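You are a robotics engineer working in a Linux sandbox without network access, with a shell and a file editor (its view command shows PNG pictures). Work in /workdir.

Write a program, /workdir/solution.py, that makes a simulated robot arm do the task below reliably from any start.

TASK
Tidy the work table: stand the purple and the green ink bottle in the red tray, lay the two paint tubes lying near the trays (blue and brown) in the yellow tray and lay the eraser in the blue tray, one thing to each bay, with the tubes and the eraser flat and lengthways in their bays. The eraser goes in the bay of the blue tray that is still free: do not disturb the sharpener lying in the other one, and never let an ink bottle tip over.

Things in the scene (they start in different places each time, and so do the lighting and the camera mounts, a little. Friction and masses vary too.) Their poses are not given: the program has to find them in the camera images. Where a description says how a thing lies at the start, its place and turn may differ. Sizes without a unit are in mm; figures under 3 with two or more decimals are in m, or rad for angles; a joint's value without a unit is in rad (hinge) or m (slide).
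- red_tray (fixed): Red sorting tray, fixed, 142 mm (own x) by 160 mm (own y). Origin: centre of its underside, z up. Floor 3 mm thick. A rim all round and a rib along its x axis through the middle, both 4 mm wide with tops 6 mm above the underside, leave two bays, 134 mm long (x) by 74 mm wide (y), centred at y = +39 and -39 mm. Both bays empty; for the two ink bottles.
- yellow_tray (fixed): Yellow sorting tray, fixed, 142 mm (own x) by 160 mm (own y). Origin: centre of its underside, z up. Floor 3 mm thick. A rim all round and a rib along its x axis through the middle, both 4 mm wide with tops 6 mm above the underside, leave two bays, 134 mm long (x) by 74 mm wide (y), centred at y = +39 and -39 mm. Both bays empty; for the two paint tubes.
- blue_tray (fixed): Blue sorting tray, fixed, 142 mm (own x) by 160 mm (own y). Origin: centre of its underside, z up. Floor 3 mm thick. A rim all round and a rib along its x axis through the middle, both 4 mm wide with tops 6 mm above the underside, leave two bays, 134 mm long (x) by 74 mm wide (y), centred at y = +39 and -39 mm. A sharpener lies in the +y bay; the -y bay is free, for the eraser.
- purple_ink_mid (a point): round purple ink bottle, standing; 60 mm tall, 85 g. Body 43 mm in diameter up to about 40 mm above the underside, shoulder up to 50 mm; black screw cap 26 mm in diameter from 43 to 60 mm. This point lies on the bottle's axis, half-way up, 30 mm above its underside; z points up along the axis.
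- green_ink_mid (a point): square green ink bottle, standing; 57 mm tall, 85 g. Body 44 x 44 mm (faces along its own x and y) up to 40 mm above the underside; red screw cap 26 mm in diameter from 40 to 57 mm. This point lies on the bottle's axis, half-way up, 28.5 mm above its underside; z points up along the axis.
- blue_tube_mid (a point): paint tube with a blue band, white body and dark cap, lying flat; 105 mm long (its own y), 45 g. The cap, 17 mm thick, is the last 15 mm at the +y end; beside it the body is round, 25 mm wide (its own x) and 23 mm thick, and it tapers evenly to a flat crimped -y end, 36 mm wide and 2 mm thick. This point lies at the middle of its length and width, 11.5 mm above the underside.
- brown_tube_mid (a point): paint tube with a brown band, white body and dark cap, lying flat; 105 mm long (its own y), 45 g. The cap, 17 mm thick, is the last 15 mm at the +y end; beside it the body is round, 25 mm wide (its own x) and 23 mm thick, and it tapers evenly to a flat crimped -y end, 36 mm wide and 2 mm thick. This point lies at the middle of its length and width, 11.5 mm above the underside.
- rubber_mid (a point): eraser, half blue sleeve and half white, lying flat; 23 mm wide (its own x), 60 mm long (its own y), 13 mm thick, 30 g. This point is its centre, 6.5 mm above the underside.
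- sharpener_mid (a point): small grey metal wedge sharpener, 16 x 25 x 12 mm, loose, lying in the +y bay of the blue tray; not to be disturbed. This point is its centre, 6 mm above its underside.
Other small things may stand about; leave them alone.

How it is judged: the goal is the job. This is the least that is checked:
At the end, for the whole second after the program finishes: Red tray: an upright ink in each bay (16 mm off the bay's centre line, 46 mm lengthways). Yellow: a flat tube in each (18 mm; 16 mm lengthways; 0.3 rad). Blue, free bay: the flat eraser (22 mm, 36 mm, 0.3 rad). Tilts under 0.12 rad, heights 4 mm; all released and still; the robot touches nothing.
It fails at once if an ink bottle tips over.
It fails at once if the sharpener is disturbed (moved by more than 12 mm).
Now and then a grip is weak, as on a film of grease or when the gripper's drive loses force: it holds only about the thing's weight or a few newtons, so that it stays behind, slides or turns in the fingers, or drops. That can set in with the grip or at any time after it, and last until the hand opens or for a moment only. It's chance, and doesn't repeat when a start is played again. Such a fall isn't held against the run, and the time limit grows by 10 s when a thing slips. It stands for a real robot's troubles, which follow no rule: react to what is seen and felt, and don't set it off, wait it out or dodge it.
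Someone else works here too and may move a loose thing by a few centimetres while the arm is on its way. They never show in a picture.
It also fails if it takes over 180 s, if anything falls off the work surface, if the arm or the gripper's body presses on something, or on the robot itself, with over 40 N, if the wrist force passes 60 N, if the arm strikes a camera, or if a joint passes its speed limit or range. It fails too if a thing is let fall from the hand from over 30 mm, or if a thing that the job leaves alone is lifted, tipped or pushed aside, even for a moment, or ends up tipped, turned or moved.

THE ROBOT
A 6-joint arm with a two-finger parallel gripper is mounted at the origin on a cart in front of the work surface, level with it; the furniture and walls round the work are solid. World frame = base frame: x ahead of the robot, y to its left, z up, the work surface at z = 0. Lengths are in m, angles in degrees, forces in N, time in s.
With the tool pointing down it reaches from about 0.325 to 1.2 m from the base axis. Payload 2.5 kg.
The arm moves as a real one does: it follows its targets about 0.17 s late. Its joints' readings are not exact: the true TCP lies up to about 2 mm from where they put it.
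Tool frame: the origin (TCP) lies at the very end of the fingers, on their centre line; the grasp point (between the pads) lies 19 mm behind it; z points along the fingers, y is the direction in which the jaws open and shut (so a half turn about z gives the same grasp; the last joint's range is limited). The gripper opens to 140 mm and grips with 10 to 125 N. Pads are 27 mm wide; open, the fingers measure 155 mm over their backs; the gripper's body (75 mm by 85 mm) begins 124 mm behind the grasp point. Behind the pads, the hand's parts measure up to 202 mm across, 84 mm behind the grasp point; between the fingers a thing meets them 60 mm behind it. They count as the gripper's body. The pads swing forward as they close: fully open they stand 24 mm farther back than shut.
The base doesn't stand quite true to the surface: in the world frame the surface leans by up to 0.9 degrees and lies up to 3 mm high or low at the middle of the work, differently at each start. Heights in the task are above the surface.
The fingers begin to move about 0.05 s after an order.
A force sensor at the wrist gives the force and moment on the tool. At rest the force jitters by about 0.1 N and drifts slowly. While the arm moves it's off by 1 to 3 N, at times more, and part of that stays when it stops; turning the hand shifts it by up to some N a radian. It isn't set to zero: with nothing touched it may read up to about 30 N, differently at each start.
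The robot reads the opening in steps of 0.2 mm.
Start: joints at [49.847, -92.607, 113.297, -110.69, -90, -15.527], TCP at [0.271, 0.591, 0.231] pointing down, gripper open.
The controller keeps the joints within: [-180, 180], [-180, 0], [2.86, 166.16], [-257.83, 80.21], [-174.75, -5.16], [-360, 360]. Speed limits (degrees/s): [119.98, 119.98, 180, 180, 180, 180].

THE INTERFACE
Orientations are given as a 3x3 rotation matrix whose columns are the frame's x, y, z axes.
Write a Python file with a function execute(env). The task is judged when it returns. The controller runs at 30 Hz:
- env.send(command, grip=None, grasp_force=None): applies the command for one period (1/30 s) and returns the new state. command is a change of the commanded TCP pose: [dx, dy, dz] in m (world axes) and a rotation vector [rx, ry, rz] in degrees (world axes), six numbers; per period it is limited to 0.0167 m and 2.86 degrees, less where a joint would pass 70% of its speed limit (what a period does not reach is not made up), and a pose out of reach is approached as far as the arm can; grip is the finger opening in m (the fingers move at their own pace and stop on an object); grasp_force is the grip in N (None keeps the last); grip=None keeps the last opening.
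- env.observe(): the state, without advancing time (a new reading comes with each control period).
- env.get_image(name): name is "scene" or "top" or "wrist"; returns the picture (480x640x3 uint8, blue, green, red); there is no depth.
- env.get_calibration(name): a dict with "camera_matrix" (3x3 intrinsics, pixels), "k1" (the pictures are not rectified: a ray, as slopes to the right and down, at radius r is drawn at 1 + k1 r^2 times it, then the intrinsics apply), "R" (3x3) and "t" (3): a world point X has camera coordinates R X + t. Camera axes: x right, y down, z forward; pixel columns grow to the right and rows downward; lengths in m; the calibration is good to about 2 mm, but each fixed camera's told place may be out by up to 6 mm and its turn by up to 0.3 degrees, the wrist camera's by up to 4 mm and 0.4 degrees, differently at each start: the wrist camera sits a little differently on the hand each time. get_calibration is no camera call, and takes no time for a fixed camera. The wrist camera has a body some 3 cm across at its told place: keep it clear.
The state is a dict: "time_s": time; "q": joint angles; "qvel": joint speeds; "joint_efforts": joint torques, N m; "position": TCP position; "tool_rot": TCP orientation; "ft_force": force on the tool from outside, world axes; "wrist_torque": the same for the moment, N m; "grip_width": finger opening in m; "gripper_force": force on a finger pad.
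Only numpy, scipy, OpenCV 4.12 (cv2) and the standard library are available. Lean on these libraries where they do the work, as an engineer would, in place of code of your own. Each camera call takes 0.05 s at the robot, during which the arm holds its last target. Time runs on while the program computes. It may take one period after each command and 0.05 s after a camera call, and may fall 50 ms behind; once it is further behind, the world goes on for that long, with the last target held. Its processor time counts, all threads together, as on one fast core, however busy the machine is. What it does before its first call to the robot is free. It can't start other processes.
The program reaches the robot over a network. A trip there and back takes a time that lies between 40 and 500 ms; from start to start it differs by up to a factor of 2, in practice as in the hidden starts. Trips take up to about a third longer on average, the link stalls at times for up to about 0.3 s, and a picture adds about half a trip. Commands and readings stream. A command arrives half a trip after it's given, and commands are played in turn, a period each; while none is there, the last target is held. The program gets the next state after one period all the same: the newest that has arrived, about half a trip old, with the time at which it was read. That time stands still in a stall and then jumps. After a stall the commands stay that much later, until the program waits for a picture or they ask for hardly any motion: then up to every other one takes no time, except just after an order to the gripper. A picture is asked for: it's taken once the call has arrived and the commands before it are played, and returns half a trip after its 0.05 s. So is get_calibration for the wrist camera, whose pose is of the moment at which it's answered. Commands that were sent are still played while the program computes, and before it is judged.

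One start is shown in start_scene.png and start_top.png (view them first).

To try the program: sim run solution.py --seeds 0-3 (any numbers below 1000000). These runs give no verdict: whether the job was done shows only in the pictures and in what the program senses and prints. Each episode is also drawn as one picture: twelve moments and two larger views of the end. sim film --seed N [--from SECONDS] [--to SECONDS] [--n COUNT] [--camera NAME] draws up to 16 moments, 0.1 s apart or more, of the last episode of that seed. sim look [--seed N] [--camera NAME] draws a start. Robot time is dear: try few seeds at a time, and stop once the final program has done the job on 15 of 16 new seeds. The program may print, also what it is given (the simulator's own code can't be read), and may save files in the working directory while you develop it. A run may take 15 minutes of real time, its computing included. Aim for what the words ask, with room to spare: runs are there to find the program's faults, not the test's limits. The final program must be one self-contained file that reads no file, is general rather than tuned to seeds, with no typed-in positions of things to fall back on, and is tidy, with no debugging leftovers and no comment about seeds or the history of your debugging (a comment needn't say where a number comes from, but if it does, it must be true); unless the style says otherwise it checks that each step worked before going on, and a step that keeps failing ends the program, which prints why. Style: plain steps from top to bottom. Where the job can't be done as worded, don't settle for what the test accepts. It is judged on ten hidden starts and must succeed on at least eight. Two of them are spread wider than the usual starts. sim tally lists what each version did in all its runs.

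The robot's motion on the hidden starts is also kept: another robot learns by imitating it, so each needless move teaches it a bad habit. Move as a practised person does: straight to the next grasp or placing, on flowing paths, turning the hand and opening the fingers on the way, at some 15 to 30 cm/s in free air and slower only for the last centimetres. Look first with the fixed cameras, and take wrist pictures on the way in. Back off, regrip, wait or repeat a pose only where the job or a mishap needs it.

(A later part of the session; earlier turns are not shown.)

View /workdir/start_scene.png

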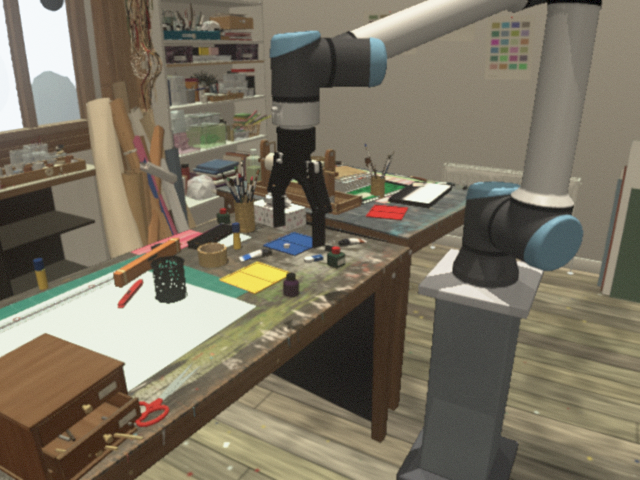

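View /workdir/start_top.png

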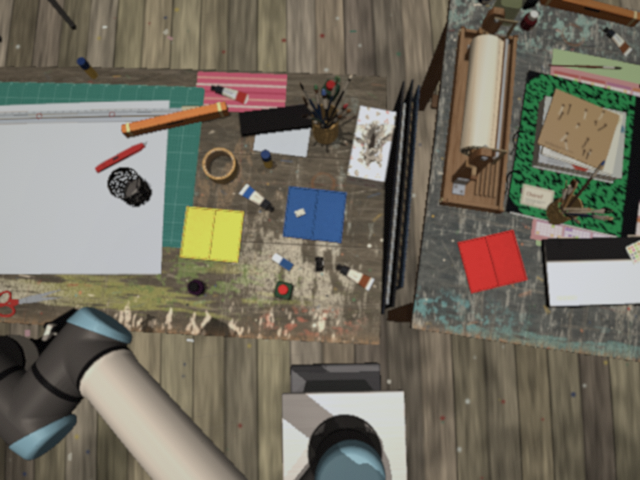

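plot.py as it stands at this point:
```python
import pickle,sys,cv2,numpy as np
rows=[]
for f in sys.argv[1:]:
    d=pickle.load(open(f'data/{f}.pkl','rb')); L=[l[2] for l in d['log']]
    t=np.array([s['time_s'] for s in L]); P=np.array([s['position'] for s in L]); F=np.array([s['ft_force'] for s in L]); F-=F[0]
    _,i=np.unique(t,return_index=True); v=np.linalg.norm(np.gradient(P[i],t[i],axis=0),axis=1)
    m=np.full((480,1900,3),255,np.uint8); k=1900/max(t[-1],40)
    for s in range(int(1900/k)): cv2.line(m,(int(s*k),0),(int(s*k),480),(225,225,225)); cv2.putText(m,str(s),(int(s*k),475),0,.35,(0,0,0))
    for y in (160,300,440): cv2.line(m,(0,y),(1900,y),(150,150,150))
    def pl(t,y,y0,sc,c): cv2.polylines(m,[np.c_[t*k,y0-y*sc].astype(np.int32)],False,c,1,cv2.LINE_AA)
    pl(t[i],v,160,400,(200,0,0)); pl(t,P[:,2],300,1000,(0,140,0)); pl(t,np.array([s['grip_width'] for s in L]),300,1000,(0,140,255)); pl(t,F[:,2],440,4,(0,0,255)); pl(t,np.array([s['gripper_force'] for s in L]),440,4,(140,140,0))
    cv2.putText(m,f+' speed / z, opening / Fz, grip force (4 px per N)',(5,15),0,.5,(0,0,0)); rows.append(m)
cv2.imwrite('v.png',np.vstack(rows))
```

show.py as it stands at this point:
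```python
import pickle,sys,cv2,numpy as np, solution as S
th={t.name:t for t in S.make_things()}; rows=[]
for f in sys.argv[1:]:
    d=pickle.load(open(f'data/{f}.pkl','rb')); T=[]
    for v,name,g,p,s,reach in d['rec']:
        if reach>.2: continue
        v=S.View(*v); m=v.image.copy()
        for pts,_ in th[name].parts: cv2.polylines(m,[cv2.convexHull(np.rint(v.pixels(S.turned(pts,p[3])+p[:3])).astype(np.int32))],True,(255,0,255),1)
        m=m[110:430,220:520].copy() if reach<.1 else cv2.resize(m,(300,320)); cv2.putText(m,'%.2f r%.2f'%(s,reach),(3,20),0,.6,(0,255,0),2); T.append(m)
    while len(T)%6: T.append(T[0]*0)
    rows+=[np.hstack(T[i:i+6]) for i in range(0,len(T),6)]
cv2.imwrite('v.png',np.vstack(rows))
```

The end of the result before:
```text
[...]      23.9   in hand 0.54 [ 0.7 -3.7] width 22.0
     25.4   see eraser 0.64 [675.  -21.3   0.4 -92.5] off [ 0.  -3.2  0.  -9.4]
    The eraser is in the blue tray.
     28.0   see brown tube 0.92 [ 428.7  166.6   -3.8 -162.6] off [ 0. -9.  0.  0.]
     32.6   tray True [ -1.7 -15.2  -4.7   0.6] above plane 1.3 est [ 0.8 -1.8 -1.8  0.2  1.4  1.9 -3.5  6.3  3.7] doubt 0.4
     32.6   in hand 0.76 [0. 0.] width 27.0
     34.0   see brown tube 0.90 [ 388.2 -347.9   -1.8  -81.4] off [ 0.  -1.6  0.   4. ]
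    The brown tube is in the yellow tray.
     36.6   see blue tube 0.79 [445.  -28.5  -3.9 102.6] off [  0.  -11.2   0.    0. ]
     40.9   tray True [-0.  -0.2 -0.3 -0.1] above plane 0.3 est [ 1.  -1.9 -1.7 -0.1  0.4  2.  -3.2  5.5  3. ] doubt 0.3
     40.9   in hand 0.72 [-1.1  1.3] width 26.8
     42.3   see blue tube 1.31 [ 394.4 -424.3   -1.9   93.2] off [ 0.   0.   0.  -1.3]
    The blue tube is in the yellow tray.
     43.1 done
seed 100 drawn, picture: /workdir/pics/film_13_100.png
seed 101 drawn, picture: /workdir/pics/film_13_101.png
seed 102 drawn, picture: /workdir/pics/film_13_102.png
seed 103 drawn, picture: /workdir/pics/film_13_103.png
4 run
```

```bash
cd /workdir; cat > ends.py <<'E'
import sys,cv2,glob,numpy as np,os
T=[]
for s in sys.argv[1:]:
    f=max(glob.glob(f'pics/film_*_{s}.png'),key=os.path.getmtime); m=cv2.imread(f)[675:,600:]
    m=cv2.resize(m[130:330,110:540],None,fx=2.2,fy=2.2,interpolation=cv2.INTER_CUBIC); cv2.putText(m,s,(5,30),0,1,(0,0,255),2); T.append(m)
if len(T)%2: T.append(T[0]*0)
cv2.imwrite('v2.png',np.vstack([np.hstack(T[i:i+2]) for i in range(0,len(T),2)]))
E
python3 ends.py 100 101 102 103; python3 plot.py r99052 r74629; cp v.png v3.png;  python3 show.py r99052 r82174
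```

View /workdir/v2.png

View /workdir/v3.png

View /workdir/v.png

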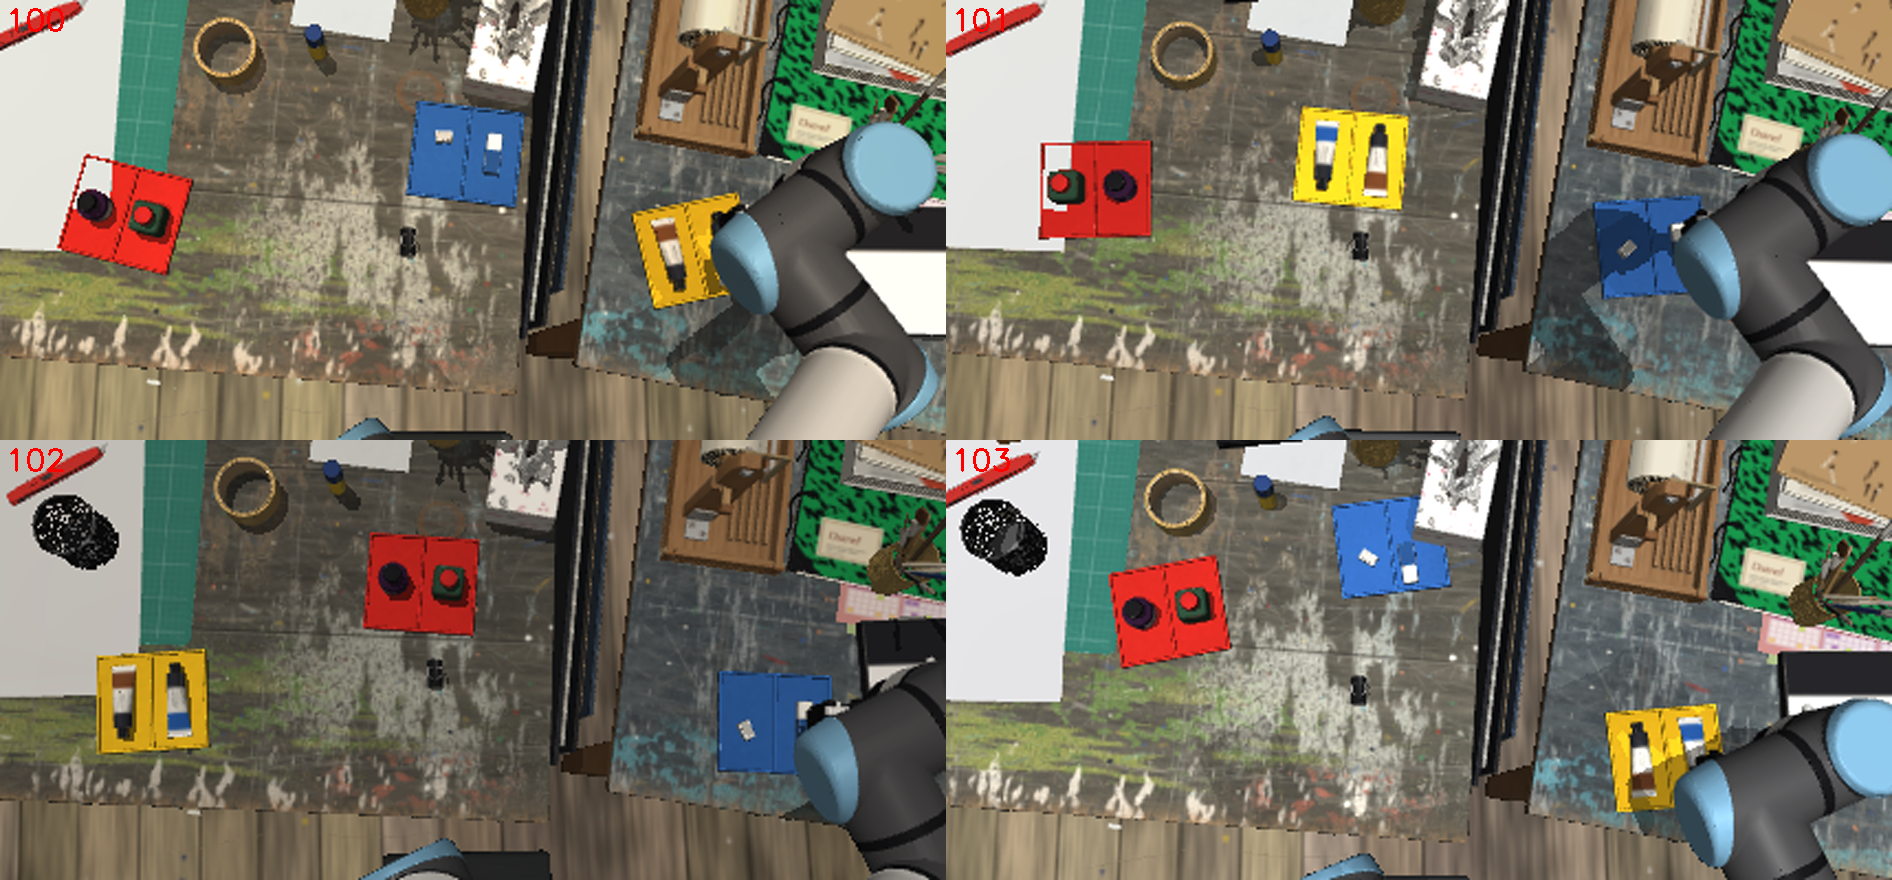

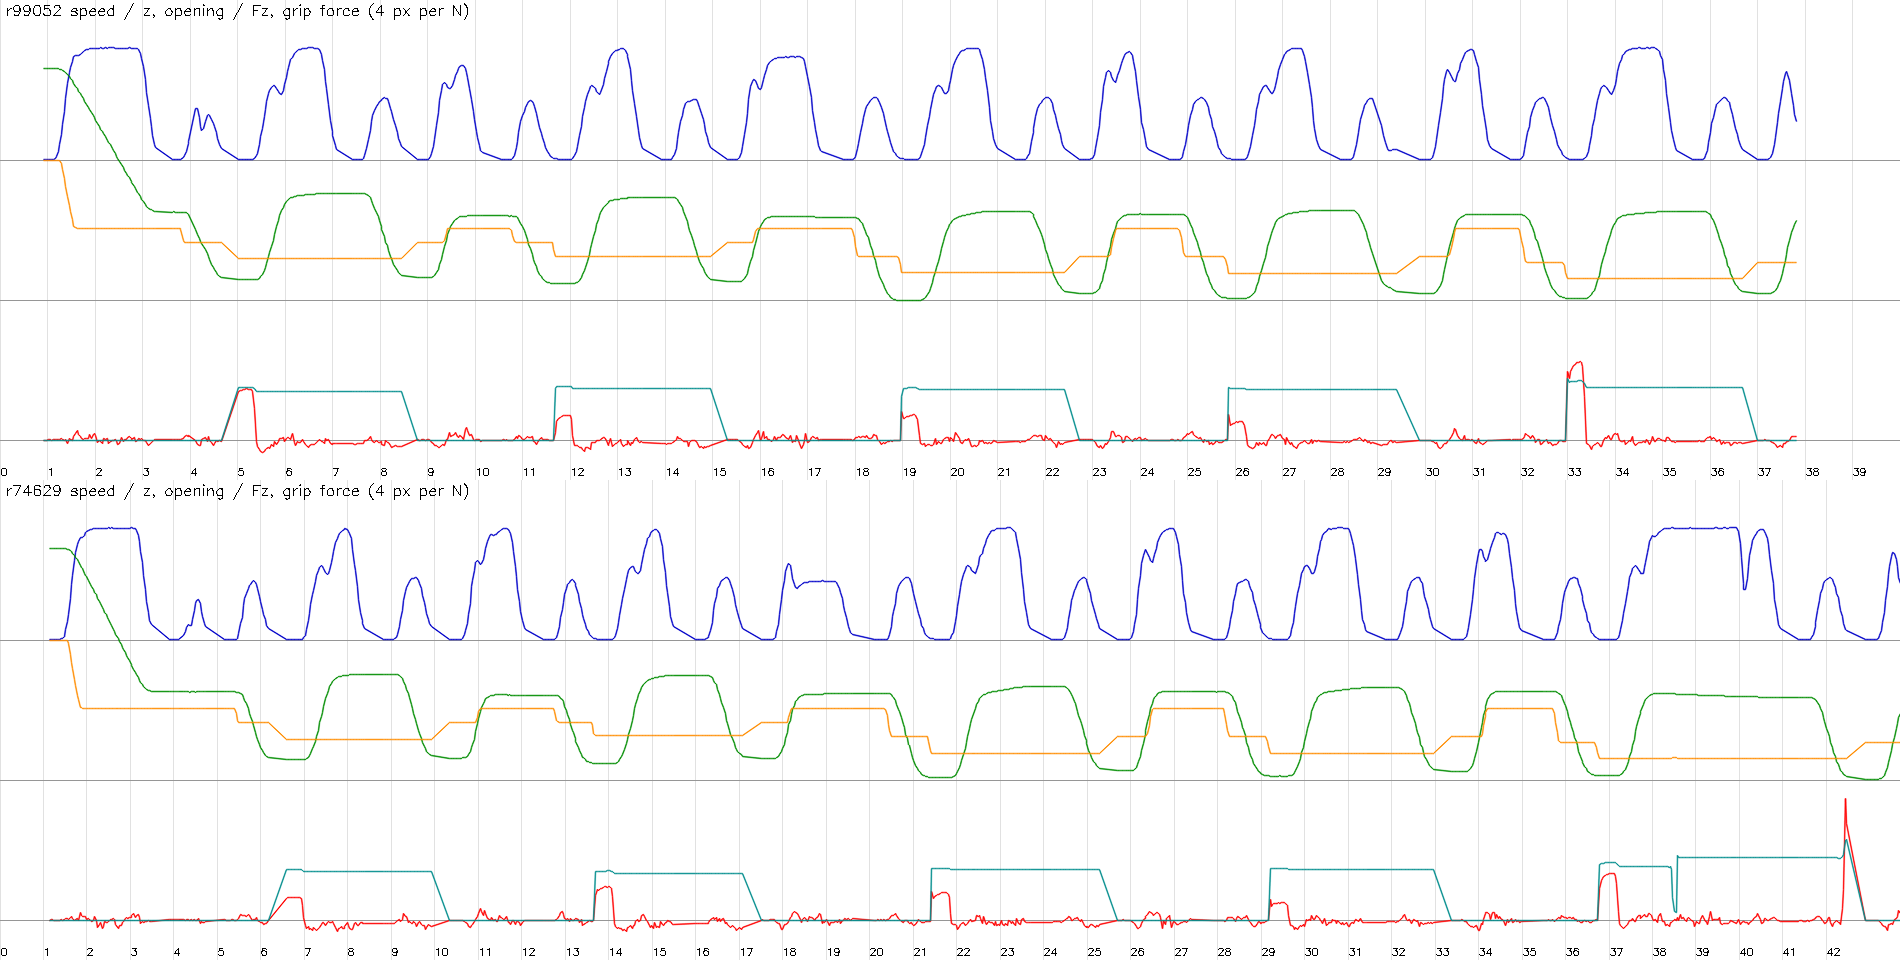

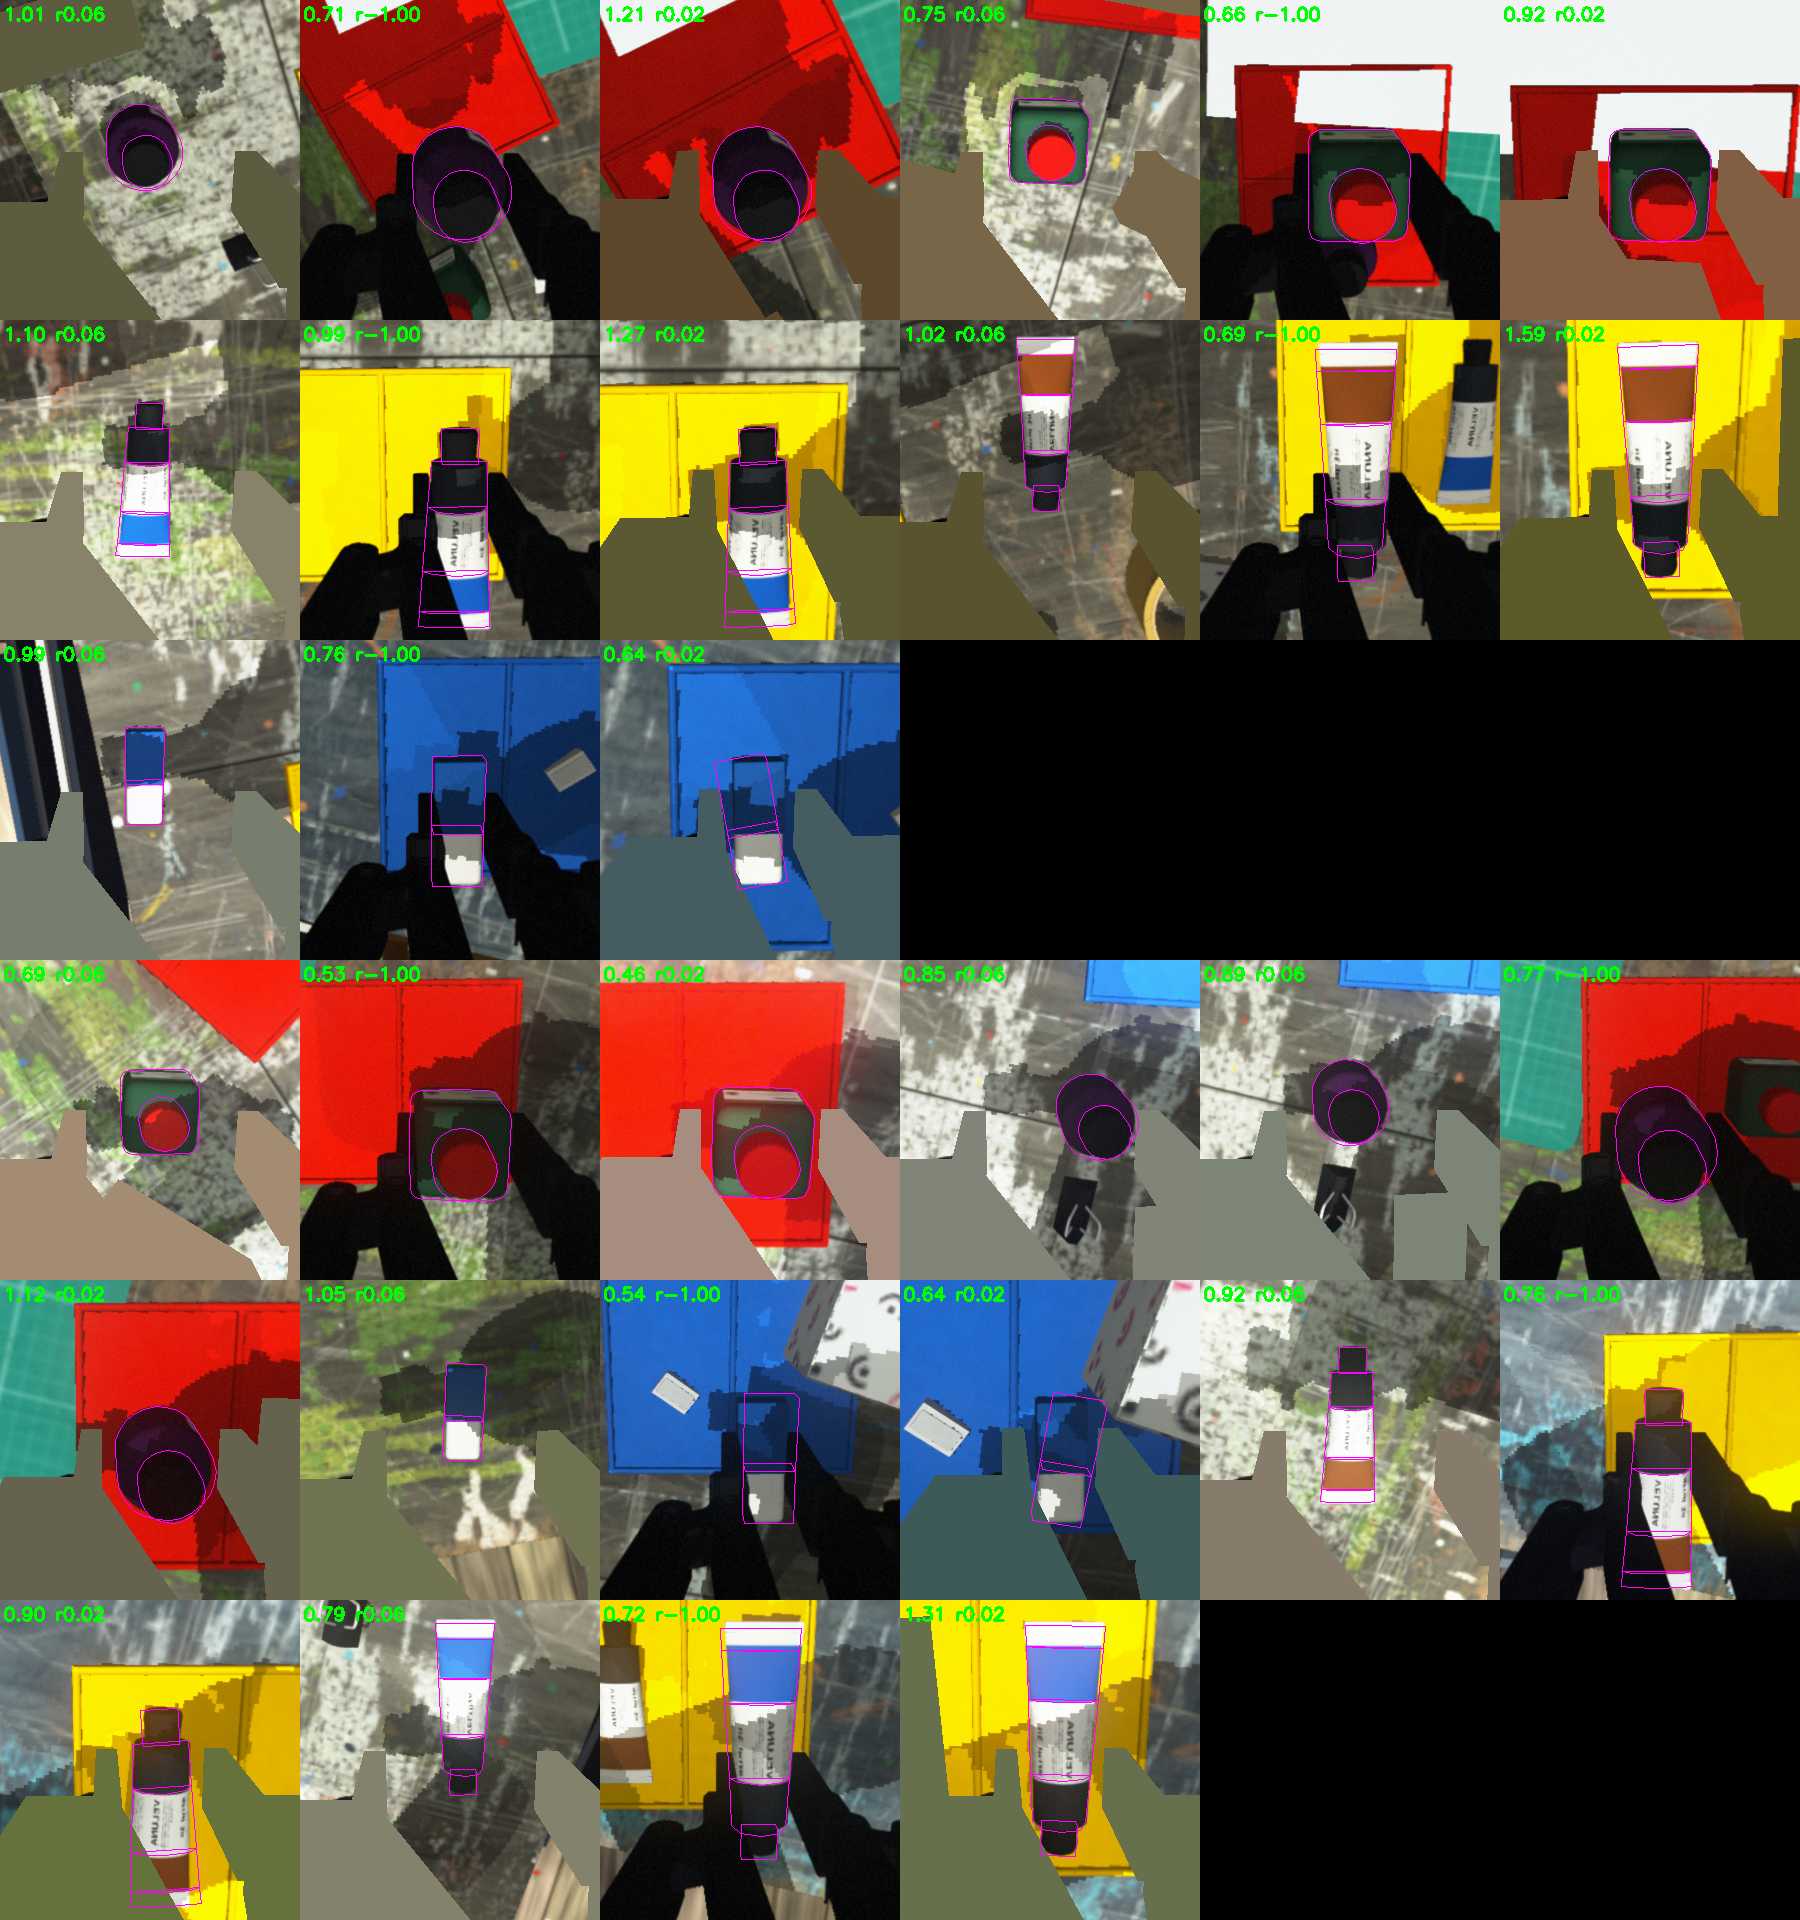

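```bash
cd /workdir; (for s in $(seq 0 49); do p=$(sim look --seed $s --camera wrist | awk '{print $2}'); mv $p looks/wr$s.png; done) >/dev/null 2>&1
python3 - <<'E'
import pickle,glob,cv2,numpy as np, solution as S
np.set_printoptions(precision=1, suppress=True, linewidth=190)
d=pickle.load(open('data/p0.pkl','rb')); k=d['wrist'][1]; s=d['s']; out=[]
_s=S.Survey.solve
def sol(self,*a):
    r=_s(self,*a); self.rem=r[2]; return r
S.Survey.solve=sol
for n in range(50):
    sv=S.Survey(k,s); im=cv2.imread(f'looks/wr{n}.png')
    sv.measure_fingers(S.Picture(S.cleaned(im,k),s['position'],s['tool_rot'],s['grip_width']))
    out.append([n,*sv.estimate[:3]*1000,(abs(sv.rem)<2).sum(),1000*np.sqrt(np.linalg.inv(sv.weight.T@sv.weight)[2,2])])
out=np.array(out); print(out[np.argsort(out[:,4])[:6]]); print(out[:,1:4].mean(0),out[:,1:4].min(0),out[:,1:4].max(0))
R=[r for f in glob.glob('data/r*.pkl') for r in pickle.load(open(f,'rb'))['rec']]
th={t.name:t for t in S.make_things()}; er=th['eraser']
S.CUES['unblue']=lambda b,g,r: -S.CUES['blue'](b,g,r)
for name,cu in dict(now=(['white'],['blue']),white=(['white'],[]),unblue=(['unblue'],[]),dark=(['white'],['dark']),both=(['white','unblue'],[])).items():
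    t=S.Thing('e',[(er.parts[0][0],cu[0]),(er.parts[1][0],cu[1])],2*np.pi); o=[]
    for v,n,g,p,sc,reach in R:
        if n=='eraser' and reach==.02:
            q,sc=S.locate(S.View(*v),t,g,.02,np.radians(36)); o.append([np.degrees(q[3]-g[3]),S.distance(q,g)*1000,sc])
    print(name); print(np.array(o).T)
F={n:[] for n in th}
for v,n,g,p,sc,reach in R:
    if reach==.06:
        t=th[n]; t.pose=p; v=S.View(*v).without([t.bounds()])
        for m in th: F[m].append(S.locate(v,th[m],g,.06)[1])
for m in th: print(m,'false',np.round(np.sort(F[m])[-4:],2).tolist(),'true',np.round(np.sort([r[4] for r in R if r[1]==m and r[5]==.06])[:4],2).tolist())
E
```

```text
[[41.   0.   1.4 -6.7 19.   0.4]
 [14.   0.9 -0.9 -1.1 20.   0.4]
 [ 5.  -2.6 -0.8 -5.1 25.   0.5]
 [40.   0.3  2.2 -4.4 30.   0.4]
 [ 3.  -0.7 -0.1  0.1 32.   0.4]
 [18.   1.4 -0.8  1.1 32.   0.4]]
[-0.5  0.1 -1.4] [-4.1 -3.1 -6.7] [2.4 3.3 1.8]
now
[[ -9.4  -2.7 -42.6   1.4   1.3   1.4  -4.   10.6]
 [  3.2   3.4  15.    2.    1.7   1.5   3.1   3.1]
 [  0.6   0.6   0.5   0.6   0.6   0.6   0.5   0.6]]
white
[[8.  1.4 6.7 1.4 6.6 5.3 1.4 4. ]
 [2.  0.4 1.4 0.8 2.8 2.  0.8 0.6]
 [1.4 1.5 1.6 1.6 1.9 1.8 1.3 1.7]]
unblue
[[6.6 1.4 8.  1.3 5.4 5.4 1.4 4. ]
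 [1.5 0.6 2.3 0.  2.6 2.6 0.  0.6]
 [0.7 0.6 0.8 0.8 0.8 0.8 0.8 0.7]]
dark
[[  2.6   1.3   1.3 -13.4 -46.6 -42.7 -46.6   0. ]
 [  0.    0.    0.    4.8  16.3  14.6  15.6   0. ]
 [  0.7   0.7   0.8   0.7   0.7   0.7   0.4   0.8]]
both
[[8.  1.4 8.  6.6 6.6 5.3 1.4 4. ]
 [2.  0.6 2.2 2.3 2.8 2.6 0.8 1. ]
 [1.  1.  1.2 1.1 1.2 1.2 1.  1.1]]
green ink false [0.04, 0.04, 0.13, 0.24] true [0.69, 0.73, 0.75, 0.76]
blue tube false [0.27, 0.28, 0.31, 0.39] true [0.64, 0.7, 0.79, 0.82]
brown tube false [0.36, 0.41, 0.43, 0.48] true [0.79, 0.91, 0.92, 0.94]
purple ink false [0.15, 0.17, 0.18, 0.2] true [0.71, 0.79, 0.8, 0.81]
eraser false [0.36, 0.39, 0.4, 0.41] true [0.69, 0.69, 0.76, 0.87]
```

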